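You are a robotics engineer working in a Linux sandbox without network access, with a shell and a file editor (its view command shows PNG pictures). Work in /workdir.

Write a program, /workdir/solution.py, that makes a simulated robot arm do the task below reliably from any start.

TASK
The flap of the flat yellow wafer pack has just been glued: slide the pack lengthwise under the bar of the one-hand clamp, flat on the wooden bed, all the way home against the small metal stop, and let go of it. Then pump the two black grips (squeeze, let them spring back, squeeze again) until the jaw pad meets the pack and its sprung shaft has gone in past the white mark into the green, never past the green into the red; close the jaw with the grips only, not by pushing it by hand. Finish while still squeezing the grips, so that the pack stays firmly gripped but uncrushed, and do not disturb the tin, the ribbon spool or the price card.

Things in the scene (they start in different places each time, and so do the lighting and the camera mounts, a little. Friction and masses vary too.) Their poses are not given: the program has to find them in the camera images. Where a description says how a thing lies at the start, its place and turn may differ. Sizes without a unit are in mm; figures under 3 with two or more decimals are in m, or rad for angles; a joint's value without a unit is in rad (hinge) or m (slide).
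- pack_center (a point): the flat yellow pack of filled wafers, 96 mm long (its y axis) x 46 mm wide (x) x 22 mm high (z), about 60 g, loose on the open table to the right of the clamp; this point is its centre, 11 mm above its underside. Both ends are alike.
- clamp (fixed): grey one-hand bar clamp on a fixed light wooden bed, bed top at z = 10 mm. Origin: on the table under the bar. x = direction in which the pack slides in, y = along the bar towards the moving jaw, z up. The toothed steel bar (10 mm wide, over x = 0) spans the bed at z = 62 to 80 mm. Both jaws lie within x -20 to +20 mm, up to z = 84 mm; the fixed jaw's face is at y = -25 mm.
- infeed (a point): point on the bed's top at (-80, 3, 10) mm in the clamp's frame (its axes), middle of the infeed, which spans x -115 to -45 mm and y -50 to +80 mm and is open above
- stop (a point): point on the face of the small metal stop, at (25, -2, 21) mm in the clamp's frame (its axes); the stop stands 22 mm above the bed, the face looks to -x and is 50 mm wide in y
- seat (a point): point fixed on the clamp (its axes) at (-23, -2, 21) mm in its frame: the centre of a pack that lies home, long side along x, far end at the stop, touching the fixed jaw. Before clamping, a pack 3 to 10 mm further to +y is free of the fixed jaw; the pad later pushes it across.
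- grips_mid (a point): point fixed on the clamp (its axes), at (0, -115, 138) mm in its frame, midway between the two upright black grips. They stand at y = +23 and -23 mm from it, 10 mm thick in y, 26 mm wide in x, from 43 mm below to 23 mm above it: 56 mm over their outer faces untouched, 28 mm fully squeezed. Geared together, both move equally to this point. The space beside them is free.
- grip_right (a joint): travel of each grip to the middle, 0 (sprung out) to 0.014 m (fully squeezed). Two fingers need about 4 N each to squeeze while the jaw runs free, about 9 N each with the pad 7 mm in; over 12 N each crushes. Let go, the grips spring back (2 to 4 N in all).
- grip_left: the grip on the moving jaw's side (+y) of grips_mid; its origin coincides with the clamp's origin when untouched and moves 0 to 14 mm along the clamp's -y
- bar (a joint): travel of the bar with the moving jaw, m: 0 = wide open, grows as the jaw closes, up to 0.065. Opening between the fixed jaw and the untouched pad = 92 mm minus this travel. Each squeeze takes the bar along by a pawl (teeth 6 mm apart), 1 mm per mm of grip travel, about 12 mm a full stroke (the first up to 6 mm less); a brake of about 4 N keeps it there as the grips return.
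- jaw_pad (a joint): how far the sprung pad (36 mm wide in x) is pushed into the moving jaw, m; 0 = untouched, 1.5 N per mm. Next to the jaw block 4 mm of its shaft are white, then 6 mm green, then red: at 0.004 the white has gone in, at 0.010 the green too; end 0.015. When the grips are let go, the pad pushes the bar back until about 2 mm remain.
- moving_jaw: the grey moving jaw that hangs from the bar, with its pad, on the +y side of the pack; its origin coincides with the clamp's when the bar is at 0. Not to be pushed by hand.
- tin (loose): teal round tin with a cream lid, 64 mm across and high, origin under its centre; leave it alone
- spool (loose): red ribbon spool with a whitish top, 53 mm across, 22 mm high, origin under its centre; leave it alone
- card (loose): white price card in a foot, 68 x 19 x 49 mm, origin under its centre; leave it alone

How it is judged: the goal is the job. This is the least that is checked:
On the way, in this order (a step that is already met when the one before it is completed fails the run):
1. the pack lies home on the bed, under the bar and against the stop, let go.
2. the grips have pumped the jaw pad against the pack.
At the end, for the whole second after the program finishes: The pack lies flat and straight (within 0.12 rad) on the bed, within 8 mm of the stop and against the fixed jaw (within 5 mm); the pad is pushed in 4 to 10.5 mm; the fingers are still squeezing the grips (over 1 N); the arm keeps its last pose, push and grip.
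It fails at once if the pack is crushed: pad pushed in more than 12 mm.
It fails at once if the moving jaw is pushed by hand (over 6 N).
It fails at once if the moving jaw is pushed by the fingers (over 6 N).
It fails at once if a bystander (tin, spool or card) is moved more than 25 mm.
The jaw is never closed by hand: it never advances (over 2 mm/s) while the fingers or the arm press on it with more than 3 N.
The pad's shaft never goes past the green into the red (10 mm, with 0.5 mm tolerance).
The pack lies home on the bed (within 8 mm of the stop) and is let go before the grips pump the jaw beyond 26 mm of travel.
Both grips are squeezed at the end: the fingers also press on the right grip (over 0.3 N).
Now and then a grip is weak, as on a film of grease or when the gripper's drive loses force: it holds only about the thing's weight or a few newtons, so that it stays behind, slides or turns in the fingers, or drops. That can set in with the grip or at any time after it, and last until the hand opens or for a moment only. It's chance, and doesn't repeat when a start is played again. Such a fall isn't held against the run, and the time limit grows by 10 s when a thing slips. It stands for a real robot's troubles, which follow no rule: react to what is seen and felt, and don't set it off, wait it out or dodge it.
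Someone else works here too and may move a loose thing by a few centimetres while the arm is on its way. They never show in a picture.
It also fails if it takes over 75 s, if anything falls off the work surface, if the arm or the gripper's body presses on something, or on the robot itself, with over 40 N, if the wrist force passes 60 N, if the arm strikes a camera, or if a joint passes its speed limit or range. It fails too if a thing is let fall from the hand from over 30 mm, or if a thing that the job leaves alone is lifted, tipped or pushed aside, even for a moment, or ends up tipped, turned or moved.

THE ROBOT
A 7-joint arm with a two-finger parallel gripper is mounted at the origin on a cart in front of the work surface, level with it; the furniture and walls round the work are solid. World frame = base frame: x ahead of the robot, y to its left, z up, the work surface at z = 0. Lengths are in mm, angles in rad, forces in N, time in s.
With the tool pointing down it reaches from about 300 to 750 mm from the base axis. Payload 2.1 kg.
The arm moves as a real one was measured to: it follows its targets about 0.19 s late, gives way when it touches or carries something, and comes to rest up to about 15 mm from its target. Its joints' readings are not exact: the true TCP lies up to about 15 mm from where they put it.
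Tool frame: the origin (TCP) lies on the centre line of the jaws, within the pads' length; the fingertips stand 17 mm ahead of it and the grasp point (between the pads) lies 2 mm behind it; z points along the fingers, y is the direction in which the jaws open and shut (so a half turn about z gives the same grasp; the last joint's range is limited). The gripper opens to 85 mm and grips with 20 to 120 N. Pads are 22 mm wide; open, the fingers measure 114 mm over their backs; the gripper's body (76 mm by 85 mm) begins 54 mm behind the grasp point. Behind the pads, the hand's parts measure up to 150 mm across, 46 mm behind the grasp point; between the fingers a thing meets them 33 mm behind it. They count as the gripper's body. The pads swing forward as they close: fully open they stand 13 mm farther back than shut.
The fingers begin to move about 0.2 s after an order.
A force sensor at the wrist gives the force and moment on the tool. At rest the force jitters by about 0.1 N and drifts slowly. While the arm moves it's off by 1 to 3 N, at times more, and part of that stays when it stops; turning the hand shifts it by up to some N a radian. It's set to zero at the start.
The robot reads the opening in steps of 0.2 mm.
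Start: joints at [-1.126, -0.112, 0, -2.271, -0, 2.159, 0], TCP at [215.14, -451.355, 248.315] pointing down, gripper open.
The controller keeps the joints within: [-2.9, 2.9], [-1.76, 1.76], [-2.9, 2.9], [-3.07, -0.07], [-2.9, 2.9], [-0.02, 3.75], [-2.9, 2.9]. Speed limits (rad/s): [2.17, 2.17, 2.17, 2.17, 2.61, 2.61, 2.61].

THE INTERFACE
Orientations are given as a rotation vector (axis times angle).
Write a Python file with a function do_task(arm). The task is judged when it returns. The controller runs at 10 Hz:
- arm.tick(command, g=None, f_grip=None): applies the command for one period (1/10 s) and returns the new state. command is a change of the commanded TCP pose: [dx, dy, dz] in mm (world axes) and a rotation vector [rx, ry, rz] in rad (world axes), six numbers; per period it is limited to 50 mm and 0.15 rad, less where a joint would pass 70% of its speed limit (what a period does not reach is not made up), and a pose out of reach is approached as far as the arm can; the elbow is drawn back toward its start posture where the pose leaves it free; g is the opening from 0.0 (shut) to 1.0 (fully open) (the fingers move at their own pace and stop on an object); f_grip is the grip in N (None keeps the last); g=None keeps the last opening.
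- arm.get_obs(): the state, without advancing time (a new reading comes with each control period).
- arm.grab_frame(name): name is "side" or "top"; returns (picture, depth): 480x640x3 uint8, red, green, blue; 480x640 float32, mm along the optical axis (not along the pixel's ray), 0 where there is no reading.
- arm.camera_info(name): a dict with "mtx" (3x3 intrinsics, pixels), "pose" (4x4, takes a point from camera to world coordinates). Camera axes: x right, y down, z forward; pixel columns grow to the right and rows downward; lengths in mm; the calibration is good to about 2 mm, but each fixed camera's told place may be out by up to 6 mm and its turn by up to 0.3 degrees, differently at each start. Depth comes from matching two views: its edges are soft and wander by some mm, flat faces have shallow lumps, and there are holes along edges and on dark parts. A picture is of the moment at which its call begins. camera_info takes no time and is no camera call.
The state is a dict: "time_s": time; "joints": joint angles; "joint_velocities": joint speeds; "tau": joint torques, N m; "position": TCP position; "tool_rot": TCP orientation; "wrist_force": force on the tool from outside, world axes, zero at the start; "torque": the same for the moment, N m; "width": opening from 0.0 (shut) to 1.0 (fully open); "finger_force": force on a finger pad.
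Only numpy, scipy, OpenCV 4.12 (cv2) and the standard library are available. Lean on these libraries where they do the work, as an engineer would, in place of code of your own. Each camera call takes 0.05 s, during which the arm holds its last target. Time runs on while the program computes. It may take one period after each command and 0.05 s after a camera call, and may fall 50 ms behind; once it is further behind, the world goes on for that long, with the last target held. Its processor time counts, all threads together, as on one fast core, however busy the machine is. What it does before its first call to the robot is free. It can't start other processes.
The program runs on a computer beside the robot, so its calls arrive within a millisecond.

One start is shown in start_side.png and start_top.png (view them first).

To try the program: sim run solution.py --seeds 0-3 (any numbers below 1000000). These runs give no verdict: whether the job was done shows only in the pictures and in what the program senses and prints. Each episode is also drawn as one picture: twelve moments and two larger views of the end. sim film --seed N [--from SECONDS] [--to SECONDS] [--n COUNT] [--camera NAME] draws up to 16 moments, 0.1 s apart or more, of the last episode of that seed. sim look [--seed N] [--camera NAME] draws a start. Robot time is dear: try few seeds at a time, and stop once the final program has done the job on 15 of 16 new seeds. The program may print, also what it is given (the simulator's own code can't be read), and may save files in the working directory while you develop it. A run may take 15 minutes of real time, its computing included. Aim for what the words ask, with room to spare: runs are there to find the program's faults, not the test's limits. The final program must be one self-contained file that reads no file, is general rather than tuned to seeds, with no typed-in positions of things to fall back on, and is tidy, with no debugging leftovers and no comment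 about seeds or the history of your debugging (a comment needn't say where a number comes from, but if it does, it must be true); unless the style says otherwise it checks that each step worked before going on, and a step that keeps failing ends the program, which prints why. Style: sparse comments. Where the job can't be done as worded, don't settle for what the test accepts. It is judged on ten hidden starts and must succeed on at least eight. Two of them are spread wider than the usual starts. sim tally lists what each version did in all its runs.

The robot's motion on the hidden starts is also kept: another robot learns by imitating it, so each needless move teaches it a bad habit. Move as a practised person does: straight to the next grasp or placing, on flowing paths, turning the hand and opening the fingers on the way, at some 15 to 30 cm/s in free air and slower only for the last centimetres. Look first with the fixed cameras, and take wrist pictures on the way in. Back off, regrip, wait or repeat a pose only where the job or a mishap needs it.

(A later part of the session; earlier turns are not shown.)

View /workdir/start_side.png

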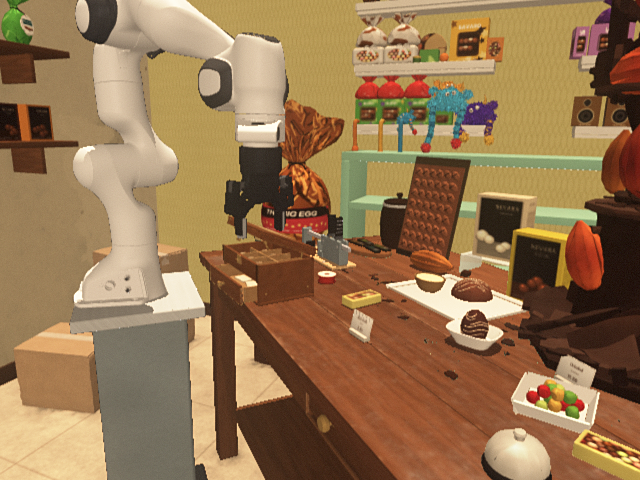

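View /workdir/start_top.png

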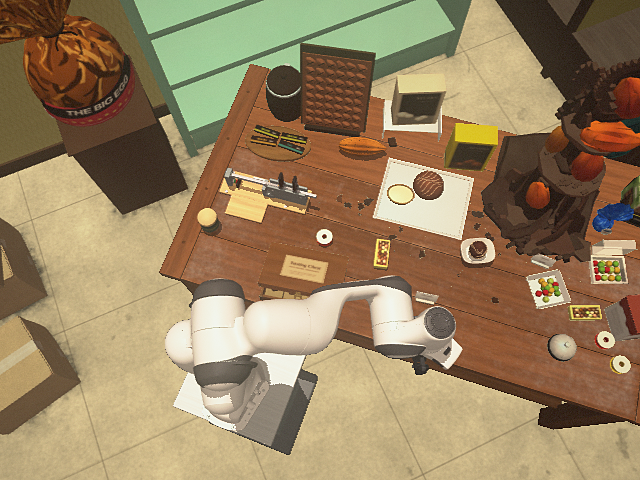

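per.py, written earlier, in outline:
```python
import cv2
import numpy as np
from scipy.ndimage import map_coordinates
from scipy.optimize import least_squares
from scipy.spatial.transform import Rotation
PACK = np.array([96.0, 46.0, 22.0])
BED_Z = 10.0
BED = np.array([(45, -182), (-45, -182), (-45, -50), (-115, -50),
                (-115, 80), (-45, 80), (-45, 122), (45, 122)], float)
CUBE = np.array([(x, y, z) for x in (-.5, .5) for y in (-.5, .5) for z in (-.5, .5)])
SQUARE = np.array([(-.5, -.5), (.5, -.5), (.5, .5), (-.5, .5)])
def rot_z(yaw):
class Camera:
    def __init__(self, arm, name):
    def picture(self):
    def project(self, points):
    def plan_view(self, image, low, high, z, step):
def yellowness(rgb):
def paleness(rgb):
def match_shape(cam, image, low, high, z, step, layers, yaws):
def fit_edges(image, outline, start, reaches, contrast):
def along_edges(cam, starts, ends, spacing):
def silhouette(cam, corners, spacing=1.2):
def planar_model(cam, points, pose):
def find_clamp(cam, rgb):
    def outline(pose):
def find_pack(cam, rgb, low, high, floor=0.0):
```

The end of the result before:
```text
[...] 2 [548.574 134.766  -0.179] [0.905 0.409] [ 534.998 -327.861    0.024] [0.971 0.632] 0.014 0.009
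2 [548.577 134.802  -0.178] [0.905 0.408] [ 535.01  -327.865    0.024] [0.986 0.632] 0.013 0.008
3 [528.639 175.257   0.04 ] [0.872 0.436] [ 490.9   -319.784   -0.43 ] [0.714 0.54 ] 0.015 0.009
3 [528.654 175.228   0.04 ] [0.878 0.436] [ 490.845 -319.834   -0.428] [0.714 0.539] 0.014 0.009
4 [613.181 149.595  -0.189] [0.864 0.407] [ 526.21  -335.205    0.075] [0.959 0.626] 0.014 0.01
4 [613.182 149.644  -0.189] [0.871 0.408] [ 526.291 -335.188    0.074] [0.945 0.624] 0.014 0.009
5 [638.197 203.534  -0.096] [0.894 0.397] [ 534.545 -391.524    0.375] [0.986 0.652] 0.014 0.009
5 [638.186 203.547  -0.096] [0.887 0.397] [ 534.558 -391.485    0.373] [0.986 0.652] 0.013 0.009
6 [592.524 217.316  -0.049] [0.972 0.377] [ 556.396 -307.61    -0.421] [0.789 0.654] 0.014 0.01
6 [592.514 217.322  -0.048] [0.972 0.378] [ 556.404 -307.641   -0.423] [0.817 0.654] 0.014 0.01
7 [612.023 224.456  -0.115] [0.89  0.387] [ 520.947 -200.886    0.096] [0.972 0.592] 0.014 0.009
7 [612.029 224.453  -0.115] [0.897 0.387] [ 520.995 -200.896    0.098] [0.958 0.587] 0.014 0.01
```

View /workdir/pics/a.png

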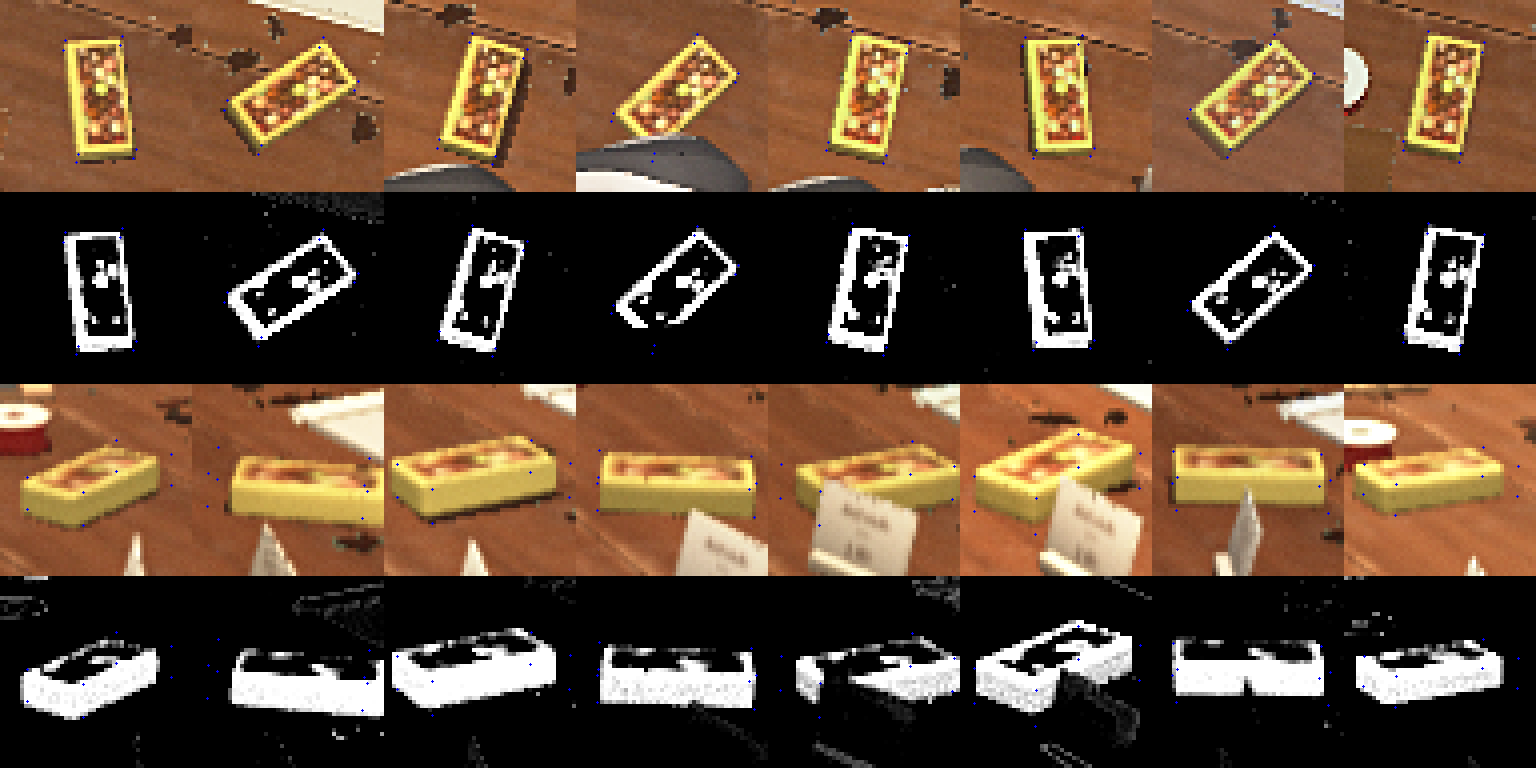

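```bash
cd /workdir; cp per.py ex.py; cat >> ex.py <<'E'
import pickle,time
def do_task(arm):
    top,side=Camera(arm,'top'),Camera(arm,'side')
    L=[];F=[]
    def snap(tag):
        for n in('top','side'):
            o=arm.get_obs(); f=arm.grab_frame(n); F.append((tag,n,o,f[0],f[1]))
    snap('start')
    rgb=F[0][3].astype(np.float32)
    c=find_clamp(top,rgb)[0]; p=find_pack(top,rgb,(300,-550),(750,100))[0]
    o=arm.get_obs(); R=Rotation.from_rotvec(o['tool_rot']).as_matrix()
    cur=np.r_[o['position'],np.arctan2(R[1,0],R[0,0])]
    def step(t,g=None):
        nonlocal cur
        d=t-cur; cur=t.copy(); o=arm.tick([*d[:3],0,0,d[3]],g,40); L.append((t.copy(),g,o)); return o
    def move(t,T,g=None,hold=6):
        a=cur.copy(); n=int(T*10)
        for i in range(1,n+1+hold):
            s=min(i/n,1); o=step(a+(t-a)*s*s*(3-2*s),g)
        return o
    try:
        G=np.r_[rot_z(p[2])@[-30,0,0]+[*p[:2],0],p[2]]; Z=np.array([0,0,1.,0])
        move(G+130*Z,2,hold=3); snap('p130')
        o=move(G+60*Z,.8); snap('p60')
        G[:2]+=G[:2]-o['position'][:2]
        o=move(G+40*Z,.5); snap('p40'); f0=o['wrist_force']
        for i in range(40):
            o=step(cur-1.5*Z)
            if o['wrist_force'][2]-f0[2]>8:break
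        snap('touch')
        move(cur+22*Z,.5); move(cur,1,0.); snap('grip')
        move(cur+170*Z,1.2); snap('lift')
        C=lambda *v: np.r_[rot_z(c[2])@v+[*c[:2],0],c[2]]
        move(C(-90,15,200),2.5); snap('over')
        o=move(C(-90,15,60),1.2); snap('c60'); f0=o['wrist_force']
        for i in range(40):
            o=step(cur-1.5*Z)
            if o['wrist_force'][2]-f0[2]>6:break
        snap('bed')
        o=move(cur+12*Z,.4); f0=o['wrist_force']
        X=C(1,0,0)-C(0,0,0);Y=C(0,1,0)-C(0,0,0)
        for i in range(45):
            o=step(cur+1.5*X)
            if (o['wrist_force']-f0)@X[:3]<-8:break
        snap('stop');o=move(cur-8*X,.4)
        for i in range(45):
            o=step(cur-1.5*Y)
            if (o['wrist_force']-f0)@Y[:3]>8:break
        o=move(cur+8*Y,.4)
        snap('jaw'); move(cur,.4,.75); move(cur+180*Z-20*X,1.2); snap('up')
        move(C(0,-115,205),1.2,1.);snap('grips')
    finally:
        pickle.dump(dict(L=L,F=F,c=c,p=p,cams={n:arm.camera_info(n) for n in('top','side')}),open('/workdir/d/ex.pk','wb'))
E
sim run ex.py --seeds 6
cat > lg.py <<'E'
import pickle,numpy as np
from scipy.spatial.transform import Rotation as Ro
from per import rot_z
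np.set_printoptions(precision=1,suppress=True,linewidth=200)
D=pickle.load(open('d/ex.pk','rb'));print(D['c'],D['p'])
for t,g,o in D['L'][::1]:
    e=(Ro.from_rotvec(o['tool_rot'])*Ro.from_matrix(rot_z(t[3])@np.diag([1,-1,-1])).inv()).as_rotvec()
    print('%.1f'%o['time_s'],t[:3].round(),o['position']-t[:3],(e*1000).round().astype(int),o['wrist_force'],'%.1f %.0f'%(o['width']*85,o['finger_force']))
E
python3 lg.py | tr -s ' '
```

```text
seed 6: ran (37.52 s, 0.12 s of it while the program computed)
  peaks (forces smoothed over 0.04 s; joint_speed as a share of its limit): {'wrist_N': 13.56, 'joint_speed': 0.23}
seed 6 drawn, picture: /workdir/pics/film_11_6.png
1 run
[592.5 217.3 -0. ] [ 556.4 -307.6 -0.4]
0.2 [ 217. -450. 246.] [-2.3 -1.1 0.9] [ 2 1 -5] [ 0. -0.1 -0.2] 85.1 0
0.3 [ 224. -447. 244.] [-8.7 -4.2 3.2] [ 2 1 -19] [-0.5 -0.5 0.2] 85.1 0
0.4 [ 234. -441. 240.] [-17.1 -8. 6.4] [ 3 2 -38] [-0.6 -0.4 0.2] 85.1 0
0.5 [ 248. -435. 235.] [-25.3 -10.9 9.5] [ 6 5 -55] [-0.9 -0.5 0.6] 85.1 0
0.6 [ 264. -427. 229.] [-31.7 -13. 12.3] [ 10 9 -68] [-0.3 0.2 0.5] 85.1 0
0.7 [ 283. -417. 222.] [-36.2 -14.9 14.5] [ 10 11 -78] [-0.4 -0. 0.8] 85.1 0
0.8 [ 303. -407. 214.] [-39.5 -16.4 16.1] [ 9 12 -85] [-2. -0.5 1. ] 85.1 0
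0.9 [ 325. -396. 206.] [-42.1 -17.4 17.2] [ 8 13 -91] [-0.1 0. 0. ] 85.1 0
1.0 [ 348. -385. 197.] [-44.3 -17.6 17.6] [ 7 12 -96] [-0.9 0.8 0.8] 85.1 0
1.1 [ 372. -373. 189.] [-46.4 -16.5 17.2] [ 7 11 -101] [-1.1 -0.1 -0.5] 85.1 0
1.2 [ 395. -362. 180.] [-47.9 -14.6 16.8] [ 9 9 -104] [-0.4 0.8 1. ] 85.1 0
1.3 [ 418. -350. 171.] [-48.1 -12.7 16.9] [ 11 6 -107] [ 0. 0.5 -0.4] 85.1 0
1.4 [ 441. -339. 163.] [-47.5 -11.3 17.1] [ 12 4 -106] [-1.8 0.4 -0.2] 85.1 0
1.5 [ 461. -329. 155.] [-46.2 -10.1 16.9] [ 12 4 -102] [-3.3 -0.7 0.1] 85.1 0
1.6 [ 480. -320. 148.] [-43.9 -8.7 16. ] [ 12 5 -96] [-3.2 -0.7 1.1] 85.1 0
1.7 [ 496. -312. 142.] [-40.6 -7. 14.5] [ 12 6 -88] [-2.9 0.6 -0.1] 85.1 0
1.8 [ 510. -305. 137.] [-36.3 -4.9 12.4] [ 13 7 -79] [-1.7 1.2 -0.2] 85.1 0
1.9 [ 520. -300. 133.] [-30.8 -2.5 9.9] [ 13 8 -69] [-2.6 0.7 -0.3] 85.1 0
2.0 [ 527. -296. 131.] [-24.1 0.5 7. ] [ 14 8 -56] [-1.6 0.4 -0.4] 85.1 0
2.1 [ 529. -295. 130.] [-15.9 4.1 3.6] [ 15 8 -40] [-2.6 0.8 -0.1] 85.1 0
2.2 [ 529. -295. 130.] [-8.8 7.1 0.7] [ 17 7 -26] [-2.4 0.7 -1.1] 85.1 0
2.3 [ 529. -295. 130.] [-5.4 7.9 -0.7] [ 18 6 -20] [-2.4 0.8 -0. ] 85.1 0
2.4 [ 529. -295. 130.] [-4.7 6.7 -1. ] [ 16 6 -17] [-2.7 0.5 -0.5] 85.1 0
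2.6 [ 529. -295. 127.] [-5.2 4.2 2.4] [ 12 6 -15] [-2.5 0. 0.4] 85.1 0
2.7 [ 529. -295. 119.] [-5.4 3.9 10. ] [ 11 8 -15] [-2.5 0.4 0.5] 85.1 0
2.8 [ 529. -295. 108.] [-5.7 3.9 18.9] [ 11 10 -15] [-2.9 -0.2 0.7] 85.1 0
2.9 [ 529. -295. 95.] [-5. 3.7 25.7] [ 11 9 -15] [-3.2 0. 0.1] 85.1 0
3.0 [ 529. -295. 82.] [-4.1 3.5 28.4] [ 12 9 -15] [-2.9 -0. 0.2] 85.1 0
3.1 [ 529. -295. 71.] [-3.4 3.4 26.4] [ 14 9 -15] [-2.3 1.1 0.4] 85.1 0
3.2 [ 529. -295. 63.] [-3.2 3.5 20.3] [ 16 10 -16] [-2. 1.1 0.9] 85.1 0
3.3 [ 529. -295. 60.] [-3.4 3.7 10.9] [ 18 11 -16] [-2.8 0.2 -0.4] 85.1 0
3.4 [ 529. -295. 60.] [-3.8 3.9 2.2] [ 19 12 -16] [-3. 0.6 -0.1] 85.1 0
3.5 [ 529. -295. 60.] [-4.1 3.8 -1.8] [ 18 13 -15] [-2.5 0.2 -0.5] 85.1 0
3.6 [ 529. -295. 60.] [-4. 3.5 -2.3] [ 16 13 -14] [-2.4 0. 0.3] 85.1 0
3.7 [ 529. -295. 60.] [-3.9 3.3 -2.3] [ 14 13 -13] [-2.7 0.3 -0. ] 85.1 0
3.8 [ 529. -295. 60.] [-3.9 3.1 -2.4] [ 12 14 -12] [-2.7 0.3 0.2] 85.1 0
3.9 [ 529. -295. 60.] [-4. 2.8 -2.5] [ 11 15 -11] [-2.7 0.3 0. ] 85.1 0
4.1 [ 529. -296. 58.] [-4.6 2.7 -0.6] [ 8 16 -10] [-2.7 0.2 -0.1] 85.1 0
4.2 [ 530. -296. 53.] [-5.7 3.2 4.4] [ 7 16 -9] [-2.5 0.4 -0. ] 85.1 0
4.3 [ 532. -297. 47.] [-6.8 3.5 9.9] [ 5 16 -9] [-2.8 0.5 0.6] 85.1 0
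4.4 [ 533. -298. 42.] [-7.8 3.8 12.5] [ 4 16 -9] [-2.4 0.8 0.4] 85.1 0
4.5 [ 533. -298. 40.] [-8.3 4. 9.9] [ 3 16 -8] [-2.7 -0.3 0.1] 85.1 0
4.6 [ 533. -298. 40.] [-8.4 3.9 4.8] [ 4 17 -8] [-2.9 -0.3 0.1] 85.1 0
4.7 [ 533. -298. 40.] [-8.2 3.7 1.2] [ 4 18 -8] [-2.9 0.1 0.1] 85.1 0
4.8 [ 533. -298. 40.] [-7.8 3.4 -0.2] [ 5 18 -8] [-2.5 0. -0. ] 85.1 0
4.9 [ 533. -298. 40.] [-7.3 3.1 0. ] [ 4 17 -8] [-2.7 0.4 -0.1] 85.1 0
5.0 [ 533. -298. 40.] [-6.7 2.9 0.4] [ 4 16 -8] [-2.6 0.2 0. ] 85.1 0
5.1 [ 533. -298. 40.] [-6.5 2.8 0.6] [ 4 16 -8] [-2.7 0.1 0.1] 85.1 0
5.3 [ 533. -298. 38.] [-6.4 2.8 2. ] [ 4 16 -8] [-2.8 0.2 0.1] 85.1 0
5.4 [ 533. -298. 37.] [-6.5 2.8 3.5] [ 4 16 -8] [-2.8 0.1 0.2] 85.1 0
5.5 [ 533. -298. 36.] [-6.6 2.8 4.5] [ 4 16 -8] [-2.6 0.2 0.4] 85.1 0
5.6 [ 533. -298. 34.] [-6.7 2.9 4.9] [ 4 17 -8] [-2.9 -0. 0.3] 85.1 0
5.7 [ 533. -298. 32.] [-6.8 3. 4.9] [ 4 17 -8] [-2.9 0.4 0.3] 85.1 0
5.8 [ 533. -298. 31.] [-6.9 3.1 4.6] [ 5 17 -8] [-3.1 0.1 0.2] 85.1 0
5.9 [ 533. -298. 30.] [-7. 3.2 4.4] [ 5 17 -8] [-2.6 0.3 0.1] 85.1 0
6.0 [ 533. -298. 28.] [-7.1 3.3 4.3] [ 5 17 -8] [-2.6 0.3 -0. ] 85.1 0
6.1 [ 533. -298. 26.] [-7.2 3.3 4.4] [ 5 17 -8] [-3. 0.1 0.4] 85.1 0
6.2 [ 533. -298. 25.] [-7.3 3.4 4.4] [ 5 17 -8] [-3. 0.4 0.4] 85.1 0
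6.3 [ 533. -298. 24.] [-7.3 3.4 4.5] [ 5 17 -8] [-2.8 0.3 0.2] 85.1 0
6.4 [ 533. -298. 22.] [-7.3 3.4 4.5] [ 5 17 -8] [-2.9 0.4 0.1] 85.1 0
6.5 [ 533. -298. 20.] [-7.3 3.4 4.6] [ 5 17 -8] [-2.9 0.2 -0. ] 85.1 0
6.6 [ 533. -298. 19.] [-7.3 3.4 4.6] [ 5 17 -8] [-2.8 -0.2 -0.1] 85.1 0
6.7 [ 533. -298. 18.] [-7.3 3.4 4.6] [ 6 17 -8] [-2.8 0.3 -0.2] 85.1 0
6.8 [ 533. -298. 16.] [-7.2 3.5 4.6] [ 6 17 -8] [-2.5 0.2 0.4] 85.1 0
6.9 [ 533. -298. 14.] [-7.2 3.5 4.6] [ 6 17 -8] [-2.8 -0.1 0.3] 85.1 0
7.0 [ 533. -298. 13.] [-7.2 3.5 4.6] [ 6 17 -8] [-3. 0.1 0.3] 85.1 0
7.1 [ 533. -298. 12.] [-7.2 3.5 4.7] [ 6 17 -8] [-3. 0.3 0.3] 85.1 0
7.2 [ 533. -298. 10.] [-7.2 3.5 4.7] [ 6 16 -8] [-2.5 0. -0. ] 85.1 0
7.3 [ 533. -298. 8.] [-7.2 3.5 4.7] [ 6 16 -8] [-2.7 0.2 0.7] 85.1 0
7.4 [ 533. -298. 7.] [-7.2 3.5 4.8] [ 6 16 -8] [-3.8 1.4 6.3] 85.1 4
7.5 [ 533. -298. 6.] [-7. 3.5 6.3] [ 6 16 -8] [-5.2 1.4 4.8] 85.1 2
7.6 [ 533. -298. 4.] [-7. 3.5 7.8] [ 6 16 -9] [-4.8 1.3 4.7] 85.1 2
7.7 [ 533. -298. 2.] [-7.1 3.5 9.3] [ 6 16 -9] [-4.6 1.5 4.9] 85.1 2
7.8 [ 533. -298. 1.] [-7.1 3.5 10.7] [ 5 17 -9] [-4.5 1.4 5.5] 85.1 3
7.9 [ 533. -298. -0.] [-7.1 3.5 12.2] [ 5 17 -9] [-4.4 1.3 6.1] 85.1 3
8.0 [ 533. -298. -2.] [-7.1 3.5 13.6] [ 5 17 -9] [-4.6 1.5 6.9] 85.1 3
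8.1 [ 533. -298. -4.] [-7.1 3.5 15.1] [ 5 17 -9] [-5. 1.8 7.9] 85.1 4
8.2 [ 533. -298. -5.] [-7.1 3.5 16.5] [ 5 17 -10] [-5.2 1.9 8.8] 85.1 4
8.4 [ 533. -298. -3.] [-7.1 3.5 14.2] [ 4 17 -10] [-5.3 2.2 9.5] 85.1 5
8.5 [ 533. -298. 3.] [-7. 3.5 8.8] [ 4 17 -10] [-5.6 2.3 9.1] 85.1 5
8.6 [ 533. -298. 9.] [-6.9 3.5 2.3] [ 4 17 -11] [-6.2 2.6 8.4] 85.1 4
8.7 [ 533. -298. 15.] [-6.8 3.4 -3. ] [ 5 16 -12] [-6.1 2.4 6.3] 85.1 3
8.8 [ 533. -298. 17.] [-6.7 3.4 -5.1] [ 5 16 -13] [-5.6 2.1 3.4] 85.1 2
8.9 [ 533. -298. 17.] [-6.3 3.1 -4.8] [ 5 15 -12] [-3.1 0.2 -0. ] 85.1 0
9.0 [ 533. -298. 17.] [-4.9 2.3 -3.7] [ 4 12 -9] [-2.5 0.5 0.4] 85.1 0
9.1 [ 533. -298. 17.] [-4. 1.8 -3. ] [ 3 10 -8] [-2.6 0.2 0.2] 85.1 0
9.2 [ 533. -298. 17.] [-3.7 1.6 -2.8] [ 3 10 -8] [-2.7 0.1 0.1] 85.1 0
9.3 [ 533. -298. 17.] [-3.7 1.6 -2.8] [ 3 10 -8] [-2.8 0.1 -0. ] 85.1 0
9.4 [ 533. -298. 17.] [-3.7 1.7 -2.8] [ 3 10 -8] [-2.7 -0. 0. ] 85.1 0
9.5 [ 533. -298. 17.] [-3.7 1.7 -2.8] [ 3 10 -8] [-2.6 -0.1 0. ] 85.1 0
9.6 [ 533. -298. 17.] [-3.7 1.7 -2.8] [ 3 10 -8] [-2.6 0. -0.1] 85.1 0
9.7 [ 533. -298. 17.] [-4.7 -1.5 -0.8] [ -1 10 -10] [-4.7 -1.2 0.6] 72.9 0
9.8 [ 533. -298. 17.] [-5.7 -7. 2.7] [ -7 8 -14] [-6.5 -1.8 4.9] 58.8 2
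9.9 [ 533. -298. 17.] [ -5.7 -10. 5.5] [-11 5 -15] [-2.2 -0. 1.8] 46.3 40
10.0 [ 533. -298. 17.] [-4.7 -8.2 5.2] [-11 5 -12] [-4.2 -2.2 2.6] 46.3 41
10.1 [ 533. -298. 17.] [-4.6 -8.1 5.2] [-11 5 -12] [-4.4 -2.8 4.6] 46.3 42
10.2 [ 533. -298. 17.] [-4.6 -8.1 5.2] [-11 5 -12] [-4.3 -2.9 4.3] 46.3 42
10.3 [ 533. -298. 17.] [-4.6 -8. 5.2] [-11 5 -12] [-4.2 -2.7 3.4] 46.3 41
10.4 [ 533. -298. 17.] [-4.6 -8.1 5.2] [-11 5 -12] [-4.4 -2.7 3.7] 46.3 41
10.5 [ 533. -298. 17.] [-4.6 -8.1 5.2] [-11 5 -12] [-4.3 -2.8 4. ] 46.3 42
10.6 [ 533. -298. 17.] [-4.6 -8.1 5.2] [-11 5 -12] [-4.3 -2.8 3.9] 46.3 41
10.7 [ 533. -298. 17.] [-4.6 -8.1 5.2] [-11 5 -12] [-4.3 -2.7 3.7] 46.3 41
10.8 [ 533. -298. 17.] [-4.6 -8.1 5.2] [-11 5 -12] [-4.5 -2.7 3.8] 46.3 41
10.9 [ 533. -298. 17.] [-4.6 -8.1 5.2] [-11 5 -12] [-4.3 -2.8 3.9] 46.3 41
11.0 [ 533. -298. 17.] [-4.6 -8.1 5.2] [-11 5 -12] [-4.4 -2.8 4. ] 46.3 41
11.2 [ 533. -298. 20.] [-4.6 -8.1 1.9] [-11 5 -12] [-4.2 -2.8 3.8] 46.3 41
11.3 [ 533. -298. 30.] [-4.6 -8.1 -7.3] [-11 5 -12] [-4.9 -2.5 3.4] 46.3 41
11.4 [ 533. -298. 44.] [ -4.2 -7.8 -21. ] [-11 4 -12] [-3.2 -0.1 -0.7] 46.3 40
11.5 [ 533. -298. 61.] [ -2.1 -5.9 -36.1] [-11 1 -9] [-2.7 0.1 -1.4] 46.3 40
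11.6 [ 533. -298. 81.] [ 0.2 -4.4 -47.4] [-11 0 -7] [-2.6 -0.1 -1.4] 46.3 40
11.7 [ 533. -298. 102.] [ 2.2 -4.3 -52.5] [-12 0 -6] [-0.9 0.1 -1.6] 46.3 40
11.8 [ 533. -298. 123.] [ 3.4 -5.2 -52.1] [-13 -1 -7] [-1.9 -0.2 -0.2] 46.3 40
11.9 [ 533. -298. 143.] [ 4. -5.8 -48.3] [-14 -2 -8] [-3. -0.8 0.4] 46.3 40
12.0 [ 533. -298. 160.] [ 3.7 -6. -42.4] [-16 -3 -9] [-3.3 -1.2 0.3] 46.3 40
12.1 [ 533. -298. 174.] [ 3. -5.9 -35.2] [-16 -3 -10] [-2.9 -0.2 0.8] 46.3 40
12.2 [ 533. -298. 184.] [ 2.2 -5.6 -26.7] [-17 -3 -10] [-2.4 0.3 0.9] 46.3 40
12.3 [ 533. -298. 187.] [ 1.5 -5.3 -16.5] [-17 -4 -10] [-2.1 -0.2 0.9] 46.3 40
12.4 [ 533. -298. 187.] [ 1. -5. -8.1] [-18 -4 -10] [-2.8 0.3 1. ] 46.3 40
12.5 [ 533. -298. 187.] [ 0.6 -4.7 -5. ] [-17 -4 -10] [-2.6 0.2 0.1] 46.3 40
12.6 [ 533. -298. 187.] [ 0.2 -4.5 -5.1] [-17 -3 -10] [-2.6 -0.1 -0.3] 46.3 40
12.7 [ 533. -298. 187.] [ 0.1 -4.4 -5.1] [-16 -2 -10] [-2.7 0. -0.7] 46.3 40
12.8 [ 533. -298. 187.] [ 0. -4.4 -5.1] [-16 -2 -10] [-2.8 0. -0.7] 46.3 40
12.9 [ 533. -298. 187.] [-0. -4.4 -5.1] [-16 -2 -10] [-2.7 0.1 -0.6] 46.3 40
13.1 [ 533. -296. 187.] [ 0.1 -6.8 -5.2] [-16 -2 -12] [-2.5 -0.1 -0.6] 46.3 40
13.2 [ 533. -288. 187.] [ 0.8 -13.6 -5.4] [-16 -2 -16] [-2.7 0. -0.8] 46.3 40
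13.3 [ 532. -277. 188.] [ 2.4 -23. -5.8] [-16 -2 -20] [-2.9 -1.2 -0.7] 46.3 40
13.4 [ 531. -261. 188.] [ 4.9 -32.5 -7.2] [-14 0 -22] [-2.8 -1.1 -1. ] 46.3 40
13.5 [ 530. -243. 188.] [ 7. -40.1 -9. ] [ -9 4 -19] [-3.3 -0.2 -1.1] 46.3 40
13.6 [ 529. -221. 189.] [ 8.6 -45.8 -10. ] [ -5 9 -18] [-2.8 0.5 -1.4] 46.3 40
13.7 [ 527. -196. 189.] [ 9.8 -49.9 -10. ] [ 0 14 -19] [-3.3 -0.9 -0.9] 46.3 40
13.8 [ 526. -169. 190.] [ 10.4 -52.6 -9.3] [ 3 19 -21] [-1.8 -0.9 0.3] 46.3 40
13.9 [ 524. -140. 191.] [ 10.5 -54.7 -8.3] [ 6 23 -23] [-3.6 -0.9 0.1] 46.3 40
14.0 [ 523. -110. 192.] [ 10.6 -56.4 -7.4] [ 6 25 -25] [-4.5 0.6 -1.6] 46.3 40
14.1 [521. -79. 192.] [ 10.5 -57.6 -7. ] [ 5 27 -26] [-4.3 -0.4 -0.1] 46.3 40
14.2 [519. -47. 193.] [ 10.1 -58.4 -6.8] [ 3 27 -26] [-2.9 0. 1.2] 46.3 40
14.3 [517. -15. 194.] [ 9.5 -58.5 -6.6] [ 1 27 -26] [-3.9 -0.2 -0.1] 46.3 40
14.4 [516. 17. 195.] [ 8.6 -58. -6.5] [ -1 27 -26] [-5.2 -0.5 -0.6] 46.3 40
14.5 [514. 48. 195.] [ 7.6 -57. -6.2] [ -3 27 -25] [-2.3 -0.3 -0.2] 46.3 40
14.6 [512. 79. 196.] [ 6.5 -55.4 -5.9] [ -5 25 -24] [-2.7 -0.9 -0.7] 46.3 40
14.7 [511. 107. 197.] [ 5.5 -53.2 -5.7] [ -6 24 -22] [-1.2 -1.3 -0.1] 46.3 40
14.8 [509. 134. 198.] [ 3.2 -50.5 -6.1] [ -7 22 -21] [-3.7 0.1 -0.9] 46.3 40
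14.9 [508. 159. 198.] [ -0.2 -47.5 -6.2] [ -7 21 -20] [-4.9 -0.2 -0.7] 46.3 40
15.0 [506. 181. 199.] [ -3.2 -43.9 -4.8] [ -7 16 -18] [-5.1 -0.6 0.5] 46.3 40
15.1 [505. 200. 199.] [ -5. -39.2 -2.6] [ -4 10 -16] [-3.7 0.4 -0.2] 46.3 40
15.2 [505. 215. 199.] [ -6. -33.3 -1.1] [ 1 5 -14] [-2.9 0.7 -1.1] 46.3 40
15.3 [504. 227. 200.] [ -6.4 -26.4 -0.7] [ 6 3 -11] [-4.4 -0.5 -0.3] 46.3 40
15.4 [503. 234. 200.] [ -6.4 -18.9 -1. ] [ 9 1 -6] [-3.5 0.6 -0.8] 46.3 40
15.5 [503. 237. 200.] [ -6.2 -10.2 -1.7] [12 1 -1] [-4. -0.4 -0.5] 46.3 40
15.6 [503. 237. 200.] [-6.1 -2.9 -2.4] [13 1 4] [-3.7 0.2 -1.1] 46.3 40
15.7 [503. 237. 200.] [-5.6 0.1 -2.9] [14 1 6] [-4.2 0.3 -0.4] 46.3 40
15.8 [503. 237. 200.] [-4.7 -0.1 -3.2] [14 1 5] [-3.9 -0.7 -0.4] 46.3 40
15.9 [503. 237. 200.] [-3.9 -1.2 -3.2] [13 0 3] [-3.9 -0.6 -1. ] 46.3 40
16.0 [503. 237. 200.] [-3.4 -1.9 -3.2] [12 0 2] [-3.9 -0.7 -0.5] 46.3 40
16.1 [503. 237. 200.] [-3.3 -2.1 -3.2] [12 0 1] [-4.2 -0.5 -0.5] 46.3 40
16.3 [503. 237. 197.] [-3.3 -1.9 -0.6] [10 -1 2] [-4.1 -0.7 -0.5] 46.3 40
16.4 [503. 237. 190.] [-3.4 -1.9 6.6] [ 9 -1 2] [-3.8 -0.7 0.1] 46.3 40
16.5 [503. 237. 178.] [-3.9 -2.2 16. ] [8 3 2] [-4.1 -0.2 0.1] 46.3 40
16.6 [503. 237. 164.] [-4.9 -2.5 24.9] [ 6 12 2] [-3.8 -1.1 0. ] 46.3 40
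16.7 [503. 237. 147.] [-4.6 -2.2 31.5] [ 6 16 2] [-3.7 -1.1 0.3] 46.3 40
16.8 [503. 237. 130.] [-4.1 -2.1 34.7] [ 6 18 3] [-3.8 -0.3 0.2] 46.3 40
16.9 [503. 237. 113.] [-4. -2.2 34.7] [ 6 20 3] [-3.4 0.3 1.2] 46.3 40
17.0 [503. 237. 96.] [-4.2 -2.3 32.7] [ 6 22 3] [-4.8 -1.5 -1.2] 46.3 40
17.1 [503. 237. 82.] [-4.5 -2.4 29.1] [ 6 23 3] [-4.8 -0.9 1. ] 46.3 40
17.2 [503. 237. 70.] [-4.7 -2.5 24. ] [ 6 24 3] [-4. -0.8 -0.8] 46.3 40
17.3 [503. 237. 63.] [-4.8 -2.4 17.3] [ 6 25 3] [-4.7 -0.3 -0.8] 46.3 40
17.4 [503. 237. 60.] [-4.9 -2.3 8.6] [ 6 26 3] [-4.2 0.9 -1.3] 46.3 40
17.5 [503. 237. 60.] [-5.2 -2.4 1. ] [ 6 27 3] [-3.1 -0. -1.1] 46.3 40
17.6 [503. 237. 60.] [-5.4 -2.5 -2.3] [ 5 27 3] [-4.2 -0.8 -0.9] 46.3 40
17.7 [503. 237. 60.] [-5.1 -2.5 -2.6] [ 4 26 3] [-3.8 -0.4 -0.7] 46.3 40
17.8 [503. 237. 60.] [-4.9 -2.6 -2.7] [ 3 25 4] [-3.9 -0.6 -0.4] 46.3 40
17.9 [503. 237. 60.] [-4.7 -2.7 -2.8] [ 1 24 4] [-3.9 -0.8 -0.4] 46.3 40
18.0 [503. 237. 60.] [-4.6 -2.9 -2.9] [ 0 23 5] [-4.2 -0.5 -0.5] 46.3 40
18.2 [503. 237. 58.] [-4.5 -3.2 -1.5] [-2 22 5] [-4.2 -0.5 -0.4] 46.3 40
18.3 [503. 237. 57.] [-4.3 -3.3 -0. ] [-3 21 5] [-4. -0.6 -0.3] 46.3 40
18.4 [503. 237. 56.] [-4.1 -3.5 1.4] [-4 20 5] [-3.9 -0.7 -0.2] 46.3 40
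18.5 [503. 237. 54.] [-3.8 -3.7 2.9] [-5 19 6] [-4.1 -0.6 0. ] 46.3 40
18.6 [503. 237. 52.] [-3.6 -3.8 3.8] [-6 18 6] [-3.7 -0.5 -0.5] 46.3 40
18.7 [503. 237. 51.] [-3.6 -3.8 4.1] [-6 18 6] [-3.8 -0.7 -0.2] 46.3 40
18.8 [503. 237. 50.] [-3.6 -3.9 4. ] [-7 17 6] [-4. -0.2 0.1] 46.3 40
18.9 [503. 237. 48.] [-3.7 -4.1 3.8] [-8 17 7] [-4.2 -0.7 -0.4] 46.3 40
19.0 [503. 237. 46.] [-3.7 -4.2 3.6] [-9 17 7] [-4.4 -0.7 -0.2] 46.3 40
19.1 [503. 237. 45.] [-3.7 -4.4 3.5] [-9 17 7] [-4.1 -0.7 -0.2] 46.3 40
19.2 [503. 237. 44.] [-3.7 -4.5 3.5] [-10 16 7] [-4.3 -0.5 -0.3] 46.3 40
19.3 [503. 237. 42.] [-3.7 -4.6 3.5] [-11 16 7] [-3.9 -0.4 -0.5] 46.3 40
19.4 [503. 237. 40.] [-3.7 -4.7 3.6] [-11 16 7] [-4. -0.6 -0.4] 46.3 40
19.5 [503. 237. 39.] [-3.8 -4.7 3.6] [-11 16 7] [-4. -0.3 -0.3] 46.3 40
19.6 [503. 237. 38.] [-3.9 -4.7 3.6] [-11 16 6] [-3.9 -0.8 0.3] 46.3 40
19.7 [503. 237. 36.] [-4. -4.7 3.6] [-11 16 6] [-3.9 -0.4 0.1] 46.3 40
19.8 [503. 237. 34.] [-4.1 -4.7 3.6] [-11 16 5] [-3.5 -0.6 -0.5] 46.3 40
19.9 [503. 237. 33.] [-4.2 -4.7 3.6] [-11 16 4] [-4. -0.6 -0.5] 46.3 40
20.0 [503. 237. 32.] [-4.3 -4.7 3.6] [-11 16 4] [-3.8 -0.3 0.3] 46.3 40
20.1 [503. 237. 30.] [-4.4 -4.7 3.7] [-11 16 3] [-3.9 -0.6 -0.3] 46.3 40
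20.2 [503. 237. 28.] [-4.3 -4.6 3.9] [-11 15 3] [-4.4 -0.8 1.3] 46.3 40
20.3 [503. 237. 27.] [-3.9 -4.4 5.2] [-10 13 2] [-4.3 -0.9 1.5] 46.3 40
20.4 [503. 237. 26.] [-3.7 -4.2 6.5] [-10 12 2] [-4.7 -0.6 1.9] 46.3 40
20.5 [503. 237. 24.] [-3.6 -4.1 7.8] [-10 12 1] [-5.7 -1.2 4.6] 46.3 42
20.6 [503. 237. 22.] [-3.6 -4.1 9.3] [-10 12 1] [-5.9 -1.6 5.2] 46.3 42
20.7 [503. 237. 21.] [-3.7 -4.1 10.7] [-10 12 1] [-6.3 -1.7 5.7] 46.3 43
20.9 [503. 237. 23.] [-3.7 -4.1 8.8] [-11 11 0] [-6.5 -1.9 6.9] 46.3 43
21.0 [503. 237. 27.] [-3.7 -4.1 4.7] [-11 11 0] [-6.7 -1.9 7. ] 46.3 44
21.1 [503. 237. 31.] [-3.7 -4.1 0.6] [-11 11 -1] [-6.3 -2.1 6.8] 46.3 44
21.2 [503. 237. 33.] [-3.6 -4. -1.2] [-10 11 -2] [-6.1 -1.8 4.6] 46.3 42
21.3 [503. 237. 33.] [-3.6 -4. -1.1] [-10 11 -2] [-5.6 -1.4 3.5] 46.3 42
21.4 [503. 237. 33.] [-3.6 -3.9 -1.1] [-10 11 -3] [-5.5 -1.4 3.6] 46.3 42
21.5 [503. 237. 33.] [-3.6 -3.9 -1.1] [-10 11 -4] [-5.7 -1.4 3.6] 46.3 42
21.6 [503. 237. 33.] [-3.6 -3.9 -1.1] [-10 11 -4] [-5.6 -1.6 3.7] 46.3 42
21.7 [503. 237. 33.] [-3.6 -3.9 -1.1] [-10 11 -4] [-5.8 -1.4 3.8] 46.3 42
21.8 [503. 237. 33.] [-3.6 -3.9 -1.1] [-10 11 -5] [-5.7 -1.5 3.8] 46.3 42
21.9 [505. 237. 33.] [-5.1 -3.8 -1.1] [-10 11 -5] [-5.9 -1.4 3.9] 46.3 42
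22.0 [506. 237. 33.] [-6.4 -3.7 -1. ] [-10 11 -5] [-4.8 -0.4 1.3] 46.3 40
22.1 [508. 236. 33.] [-7.1 -3.6 -0.5] [-9 10 -6] [-4.3 -0.4 0.1] 46.3 40
22.2 [509. 236. 33.] [-7.7 -3.9 -0.1] [-9 9 -7] [-4.1 -0.4 -0.2] 46.3 40
22.3 [511. 236. 33.] [-8.2 -4.4 0.2] [-9 8 -8] [-4.4 -0.4 -0.4] 46.3 40
22.4 [512. 236. 33.] [-8.3 -4.6 0.5] [-8 6 -8] [-4.2 -0.4 -0.8] 46.3 40
22.5 [514. 236. 33.] [-8.3 -4.6 0.7] [-8 5 -8] [-4. -0.6 -0.7] 46.3 40
22.6 [515. 236. 33.] [-8.2 -4.5 0.6] [-7 4 -8] [-4. -0.3 -0.6] 46.3 40
22.7 [517. 236. 33.] [-8. -4.3 0.5] [-6 2 -8] [-4.3 -0.1 -0.8] 46.3 40
22.8 [518. 236. 33.] [-7.9 -4.2 0.3] [-6 1 -8] [-4.1 -0.3 -0.6] 46.3 40
22.9 [520. 236. 33.] [-7.7 -4. 0.2] [-5 0 -8] [-4. -0.1 -0.4] 46.3 40
23.0 [521. 236. 33.] [-7.5 -3.9 0.1] [-5 -2 -8] [-3.9 -0.1 -0.2] 46.3 40
23.1 [523. 236. 33.] [-7.3 -3.7 0. ] [-4 -3 -8] [-4.2 -0.6 -0.3] 46.3 40
23.2 [524. 236. 33.] [-7.1 -3.5 -0.1] [-3 -4 -8] [-4.2 -0.8 -0.5] 46.3 40
23.3 [526. 236. 33.] [-6.9 -3.4 -0.1] [-3 -6 -8] [-4.3 -0.3 -0.6] 46.3 40
23.4 [527. 235. 33.] [-6.7 -3.2 -0.2] [-2 -7 -8] [-4.3 -0.6 -0.5] 46.3 40
23.5 [529. 235. 33.] [-6.5 -3. -0.3] [-2 -9 -8] [-4.3 -0.3 -0.6] 46.3 40
23.6 [530. 235. 33.] [-6.3 -2.9 -0.4] [ -1 -10 -7] [-3.9 -0.7 -0.1] 46.3 40
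23.7 [532. 235. 33.] [-6.1 -2.7 -0.5] [ -1 -11 -7] [-4.2 -0.6 -0.3] 46.3 40
23.8 [533. 235. 33.] [-6.1 -2.6 -0.6] [ -1 -12 -7] [-4. -0.4 -0.2] 46.3 40
23.9 [535. 235. 33.] [-6.1 -2.5 -0.6] [ -1 -12 -7] [-4.1 -0.6 -0.6] 46.3 40
24.0 [536. 235. 33.] [-6.1 -2.5 -0.6] [ -1 -12 -7] [-3.8 -0.2 -0.9] 46.3 40
24.1 [538. 235. 33.] [-6.1 -2.4 -0.6] [ -1 -12 -7] [-3.6 -0.6 -0.7] 46.3 40
24.2 [539. 235. 33.] [-6.2 -2.3 -0.5] [ -1 -13 -7] [-4. -0.6 -0.6] 46.3 40
24.3 [541. 235. 33.] [-6.2 -2.2 -0.5] [ -1 -13 -7] [-3.8 -0.7 -0.4] 46.3 40
24.4 [542. 235. 33.] [-6.3 -2.1 -0.5] [ -2 -13 -7] [-3.7 -0.5 -0.4] 46.3 40
24.5 [544. 235. 33.] [-6.3 -2.1 -0.5] [ -2 -13 -7] [-4. -0.7 -0.7] 46.3 40
24.6 [545. 235. 33.] [-6.3 -2. -0.6] [ -2 -13 -7] [-4. -0.4 -0.5] 46.3 40
24.7 [547. 235. 33.] [-6.4 -1.9 -0.6] [ -2 -13 -7] [-4.2 -0.7 -0.7] 46.3 40
24.8 [548. 234. 33.] [-6.4 -1.8 -0.6] [ -2 -13 -7] [-4.5 -0.7 -0.5] 46.3 40
24.9 [550. 234. 33.] [-6.5 -1.7 -0.6] [ -3 -13 -7] [-3.7 -0.5 -0.5] 46.3 40
25.0 [551. 234. 33.] [-6.9 -1.7 -0.7] [ -3 -12 -7] [-4.7 -0.8 -0.5] 46.3 40
25.1 [553. 234. 33.] [-8.3 -1.5 -0.7] [-4 -9 -7] [-5.2 -0.3 -0.1] 46.3 40
25.2 [554. 234. 33.] [-9.7 -1.5 -0.7] [-5 -6 -7] [-6.2 -0.3 0.5] 46.3 40
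25.3 [556. 234. 33.] [-11.1 -1.4 -0.6] [-6 -4 -7] [-7. -0.8 1.1] 46.3 40
25.4 [557. 234. 33.] [-12.6 -1.3 -0.6] [-6 -1 -8] [-7.6 -0.6 1.1] 46.3 40
25.5 [559. 234. 33.] [-14. -1.2 -0.6] [-7 1 -8] [-8.3 -0.8 1.4] 46.3 40
25.6 [560. 234. 33.] [-15.5 -1.1 -0.5] [-8 4 -8] [-9. -0.9 1.5] 46.3 40
25.7 [562. 234. 33.] [-16.9 -1. -0.5] [-8 6 -9] [-9.8 -0.7 1.9] 46.3 40
25.8 [563. 234. 33.] [-18.3 -0.9 -0.4] [-9 9 -9] [-10.3 -0.7 2. ] 46.3 39
25.9 [565. 234. 33.] [-19.8 -0.7 -0.3] [ -9 11 -10] [-11.1 -0.9 2.3] 46.3 39
26.0 [566. 234. 33.] [-21.2 -0.6 -0.3] [-10 14 -11] [-11.8 -1.2 2.6] 46.3 39
26.1 [568. 234. 33.] [-22.6 -0.5 -0.2] [-10 16 -11] [-12.6 -1.4 2.8] 46.3 39
26.2 [569. 233. 33.] [-24.1 -0.4 -0.1] [-11 19 -12] [-13. -0.9 3.1] 46.3 39
26.3 [571. 233. 33.] [-25.5 -0.3 -0. ] [-12 22 -12] [-13.9 -1.1 3.3] 46.3 39
26.5 [570. 233. 33.] [-24.2 -0.3 0.2] [-13 26 -13] [-14.6 -1.1 3.6] 46.3 39
26.6 [567. 234. 33.] [-21.5 -0.4 0.2] [-13 26 -13] [-14.3 -1.2 3.7] 46.3 39
26.7 [564. 234. 33.] [-18.7 -0.6 0.2] [-13 26 -13] [-14.4 -1.1 3.8] 46.3 39
26.8 [563. 234. 33.] [-17.5 -0.6 0.1] [-13 26 -13] [-14.2 -1.2 3.7] 46.3 39
26.9 [563. 234. 33.] [-17.5 -0.6 0.1] [-13 26 -13] [-13.9 -1. 3.7] 46.3 39
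27.0 [563. 234. 33.] [-17.5 -0.6 0.1] [-13 26 -13] [-13.9 -1. 3.6] 46.3 39
27.1 [563. 234. 33.] [-17.5 -0.6 0.1] [-13 26 -13] [-13.9 -0.9 3.8] 46.3 39
27.2 [563. 234. 33.] [-17.5 -0.6 0.1] [-13 26 -13] [-13.9 -1.1 3.7] 46.3 39
27.3 [563. 234. 33.] [-17.5 -0.6 0.1] [-13 26 -13] [-14. -1. 3.8] 46.3 39
27.4 [563. 234. 33.] [-17.5 -0.6 0.1] [-13 26 -13] [-13.9 -1. 3.6] 46.3 39
27.5 [563. 232. 33.] [-17.4 0.9 0.1] [-13 26 -13] [-13.8 -1. 3.6] 46.3 39
27.6 [563. 231. 33.] [-17.4 2.4 0.1] [-13 26 -13] [-13.5 -0.8 3.7] 46.3 39
27.7 [563. 229. 33.] [-17.3 3.8 0.1] [-13 27 -13] [-13.3 -0.9 3.7] 46.3 39
27.8 [562. 228. 33.] [-17.3 5.3 0.1] [-13 27 -12] [-13.1 -0.2 3.7] 46.3 39
27.9 [562. 226. 33.] [-17.2 6.7 0. ] [-12 27 -12] [-13.2 0.3 3.5] 46.3 39
28.0 [562. 225. 33.] [-17.1 8. -0. ] [-12 27 -11] [-13. 0.8 3.6] 46.3 39
28.1 [562. 223. 33.] [-17.1 9.3 -0.1] [-11 28 -9] [-13.2 1.7 3.9] 46.3 40
28.2 [562. 222. 33.] [-17.1 10.6 -0.2] [-11 28 -7] [-13.3 2. 4.2] 46.3 40
28.3 [562. 220. 33.] [-17. 11.8 -0.3] [-10 29 -5] [-13.3 2.4 4.5] 46.3 40
28.4 [562. 219. 33.] [-17. 13.1 -0.3] [-9 29 -3] [-13.8 3. 4.9] 46.3 40
28.5 [562. 217. 33.] [-17. 14.5 -0.4] [-9 30 -2] [-14.1 3.5 5.1] 46.3 41
28.6 [562. 216. 33.] [-16.9 15.8 -0.4] [-8 30 -1] [-14.2 4. 5.4] 46.3 41
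28.7 [562. 214. 33.] [-16.8 17.2 -0.5] [-7 31 0] [-14.5 4.4 5.6] 46.3 41
28.8 [562. 213. 33.] [-16.8 18.5 -0.5] [-7 31 1] [-14.6 4.9 6.1] 46.3 41
28.9 [562. 211. 33.] [-16.8 19.6 -0.5] [-6 32 2] [-14.7 5.1 6. ] 46.3 41
29.0 [562. 210. 33.] [-16.8 20.2 -0.5] [-6 32 4] [-15.1 5.1 5.8] 46.3 41
29.1 [562. 208. 33.] [-16.8 20.1 -0.5] [-6 33 4] [-14.7 4.9 5.6] 46.3 41
29.2 [561. 207. 33.] [-16.8 19.8 -0.5] [-6 34 4] [-14.7 4.8 5.8] 46.3 41
29.3 [561. 205. 33.] [-16.9 19.3 -0.5] [-7 34 4] [-15. 4.7 6.1] 46.3 41
29.4 [561. 204. 33.] [-16.9 18.9 -0.5] [-7 35 4] [-14.8 4.6 6.1] 46.3 41
29.5 [561. 202. 33.] [-16.9 18.6 -0.5] [-7 36 4] [-14.7 4.3 6.6] 46.3 41
29.6 [561. 201. 33.] [-17. 18.4 -0.5] [-7 37 4] [-14. 4.2 6.1] 46.3 41
29.7 [561. 199. 33.] [-17. 18.2 -0.5] [-7 38 4] [-14.7 4.2 5.8] 46.3 41
29.8 [561. 198. 33.] [-17. 18.1 -0.5] [-8 38 4] [-14.3 3.8 5.9] 46.3 41
29.9 [561. 196. 33.] [-17. 17.9 -0.4] [-8 39 4] [-14.6 4.4 6.1] 46.3 41
30.0 [561. 195. 33.] [-17. 19.1 -0.4] [-7 39 5] [-13.9 5.9 5.3] 46.3 41
30.1 [561. 193. 33.] [-16.9 20.5 -0.4] [-7 39 5] [-13.9 6.3 5.3] 46.3 41
30.2 [561. 192. 33.] [-16.8 21.9 -0.4] [-6 39 5] [-14.1 7.1 5.3] 46.3 41
30.3 [561. 193. 33.] [-16.9 20.6 -0.4] [-5 39 6] [-13.9 7.2 5.4] 46.3 41
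30.4 [561. 196. 33.] [-17.1 17.9 -0.4] [-5 38 6] [-13.8 7.1 5.3] 46.3 41
30.5 [561. 199. 33.] [-17.2 15.1 -0.4] [-5 38 6] [-13.6 6.7 5.3] 46.3 41
30.6 [561. 200. 33.] [-17.3 14. -0.4] [-5 38 6] [-13.5 6.1 5.3] 46.3 41
30.7 [561. 200. 33.] [-17.3 14. -0.4] [-5 38 6] [-13.2 5.8 5.3] 46.3 41
30.8 [561. 200. 33.] [-17.3 14. -0.4] [-5 38 6] [-13.2 5.8 5.2] 46.3 41
30.9 [561. 200. 33.] [-17.3 14. -0.4] [-5 38 6] [-13.3 5.7 5.4] 46.3 41
31.0 [561. 200. 33.] [-17.3 14. -0.4] [-5 38 6] [-13.3 5.8 5.3] 46.3 41
31.1 [561. 200. 33.] [-17.3 14. -0.4] [-5 38 6] [-13.2 5.7 5.3] 46.3 41
31.2 [561. 200. 33.] [-17.3 14. -0.4] [-5 38 6] [-13.2 5.7 5.2] 46.3 41
31.4 [561. 200. 33.] [-17.3 14. -0.4] [-5 38 6] [-13.2 5.8 5.2] 46.3 41
31.5 [561. 200. 33.] [-17.3 14. -0.4] [-5 38 6] [-13.3 5.8 5.3] 46.3 41
31.6 [561. 200. 33.] [-12.9 10.9 0.4] [-3 27 0] [-4.9 -0.5 -0.5] 59.2 0
31.7 [561. 200. 33.] [-9.8 6.5 0.8] [-1 22 -5] [-5.4 3.4 -0.2] 63.8 1
31.8 [561. 200. 33.] [-9.6 6.6 0.8] [ 0 22 -4] [-6.1 3. -0.1] 63.8 2
31.9 [561. 200. 33.] [-9.6 6.6 0.8] [ 0 22 -4] [-5.9 2.8 -0.3] 63.8 2
32.0 [561. 200. 33.] [-9.6 6.6 0.8] [ 0 22 -4] [-5.9 2.9 -0.3] 63.8 2
32.1 [561. 200. 33.] [-9.6 6.6 0.8] [ 0 22 -4] [-5.8 2.9 -0.2] 63.8 2
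32.2 [561. 200. 33.] [-9.6 6.6 0.8] [ 0 22 -4] [-5.8 2.9 -0.2] 63.8 2
32.3 [561. 200. 33.] [-9.6 6.6 0.8] [ 0 22 -4] [-5.9 2.9 -0.2] 63.8 2
32.4 [561. 200. 37.] [-9.2 6.6 -2.7] [ 0 22 -4] [-5.8 2.9 -0.3] 63.8 2
32.5 [560. 200. 46.] [ -8.1 6.5 -12.5] [ 0 22 -4] [-5.9 2.8 -0.3] 63.8 2
32.6 [558. 200. 61.] [ -6. 6.6 -26.6] [ 0 20 -4] [-6.5 3.5 -1.4] 63.8 2
32.7 [556. 200. 80.] [ -2.3 8. -41. ] [ 3 14 -3] [-6.7 4.5 -3.1] 63.8 2
32.8 [554. 200. 101.] [ 1.3 9.6 -51.7] [ 5 10 -2] [-5.8 3.4 -3.4] 63.8 1
32.9 [551. 200. 123.] [ 6.5 8.6 -55.6] [ 7 3 -4] [-3.6 1.1 -1.4] 63.8 0
33.0 [549. 200. 145.] [ 10.7 6.5 -54. ] [ 8 -2 -7] [-3.9 1.1 0.3] 63.8 0
33.1 [546. 201. 166.] [ 12.3 5.4 -49.2] [ 9 -5 -8] [-3.3 -0.9 0.7] 63.8 0
33.2 [544. 201. 185.] [ 12. 4.5 -42.9] [ 9 -6 -8] [-4.8 -0.1 1.5] 63.8 0
33.3 [543. 201. 200.] [ 10.4 3.3 -35.5] [10 -7 -8] [-4.9 0.1 1.8] 63.8 0
33.4 [542. 201. 209.] [ 8.2 2. -26.8] [10 -8 -7] [-5. -0.6 0.1] 63.8 0
33.5 [541. 201. 213.] [ 5.8 1. -16.2] [10 -8 -7] [-4.8 0.7 0.8] 63.8 0
33.6 [541. 201. 213.] [ 3.9 0.4 -7.2] [10 -9 -7] [-4.5 -0.9 1.2] 63.8 0
33.7 [541. 201. 213.] [ 3. 0.1 -3.7] [10 -9 -7] [-4.3 -0.5 0.6] 63.8 0
33.8 [541. 201. 213.] [ 2.7 -0.1 -3.6] [10 -8 -7] [-3.9 -0.3 0.1] 63.8 0
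33.9 [541. 201. 213.] [ 2.5 -0.1 -3.7] [10 -8 -7] [-3.8 -0.4 0.2] 63.8 0
34.0 [541. 201. 213.] [ 2.5 -0.2 -3.7] [10 -7 -7] [-4. -0.4 0.2] 63.8 0
34.1 [541. 201. 213.] [ 2.5 -0.2 -3.7] [10 -7 -7] [-3.9 -0.6 0.2] 63.8 0
34.3 [542. 199. 213.] [ 1.5 1.8 -3.5] [10 -7 -7] [-4. -0.4 0.1] 63.8 0
34.4 [545. 194. 212.] [-0.9 7.1 -3.1] [10 -7 -7] [-3.8 -0.3 0. ] 63.8 0
34.5 [548. 185. 212.] [-4.5 14.6 -2.4] [10 -7 -8] [-4.3 -0.1 -0.3] 76.2 0
34.6 [553. 175. 211.] [-7.8 20.9 -1.6] [ 9 -8 -10] [-4. 0.2 -0.4] 84.9 0
34.7 [558. 164. 210.] [-10.3 24.3 -0.7] [ 8 -8 -12] [-3.5 1. 0.1] 85.1 0
34.8 [564. 152. 209.] [-12.2 24.8 0. ] [ 6 -8 -13] [-3.8 -0.4 -0.8] 85.1 0
34.9 [570. 139. 208.] [-13.6 23.5 0.3] [ 4 -8 -14] [-3.5 0.3 0.2] 85.1 0
35.0 [575. 128. 207.] [-14. 21.4 0.3] [ 3 -8 -14] [-4. 0.2 0.5] 85.1 0
35.1 [580. 118. 206.] [-13.5 18.7 0.2] [ 1 -8 -14] [-3.1 -0.3 0.5] 85.1 0
35.2 [584. 110. 206.] [-12.1 15.2 -0.2] [ -1 -8 -14] [-3.8 -0.1 0.2] 85.1 0
35.3 [586. 104. 205.] [-9.9 10.8 -0.7] [ -2 -9 -13] [-3.5 -0.2 -0.1] 85.1 0
35.4 [587. 102. 205.] [-7. 5.2 -1.4] [ -3 -9 -13] [-3.2 -0.6 -0.5] 85.1 0
35.5 [587. 102. 205.] [-4.5 0.7 -2.1] [ -3 -10 -13] [-3.6 -0.7 -0.2] 85.1 0
35.6 [587. 102. 205.] [-3.2 -1. -2.5] [ -3 -10 -13] [-3.5 -0.5 -0.2] 85.1 0
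35.7 [587. 102. 205.] [-2.7 -1. -2.6] [ -3 -10 -12] [-3.9 -0.5 -0.2] 85.1 0
35.8 [587. 102. 205.] [-2.6 -1. -2.5] [ -3 -10 -12] [-4. -0.7 -0.2] 85.1 0
35.9 [587. 102. 205.] [-2.5 -1. -2.4] [ -3 -11 -12] [-3.9 -0.4 0. ] 85.1 0
36.0 [587. 102. 205.] [-2.5 -1. -2.3] [ -3 -11 -12] [-4.1 -0.4 -0.2] 85.1 0
```

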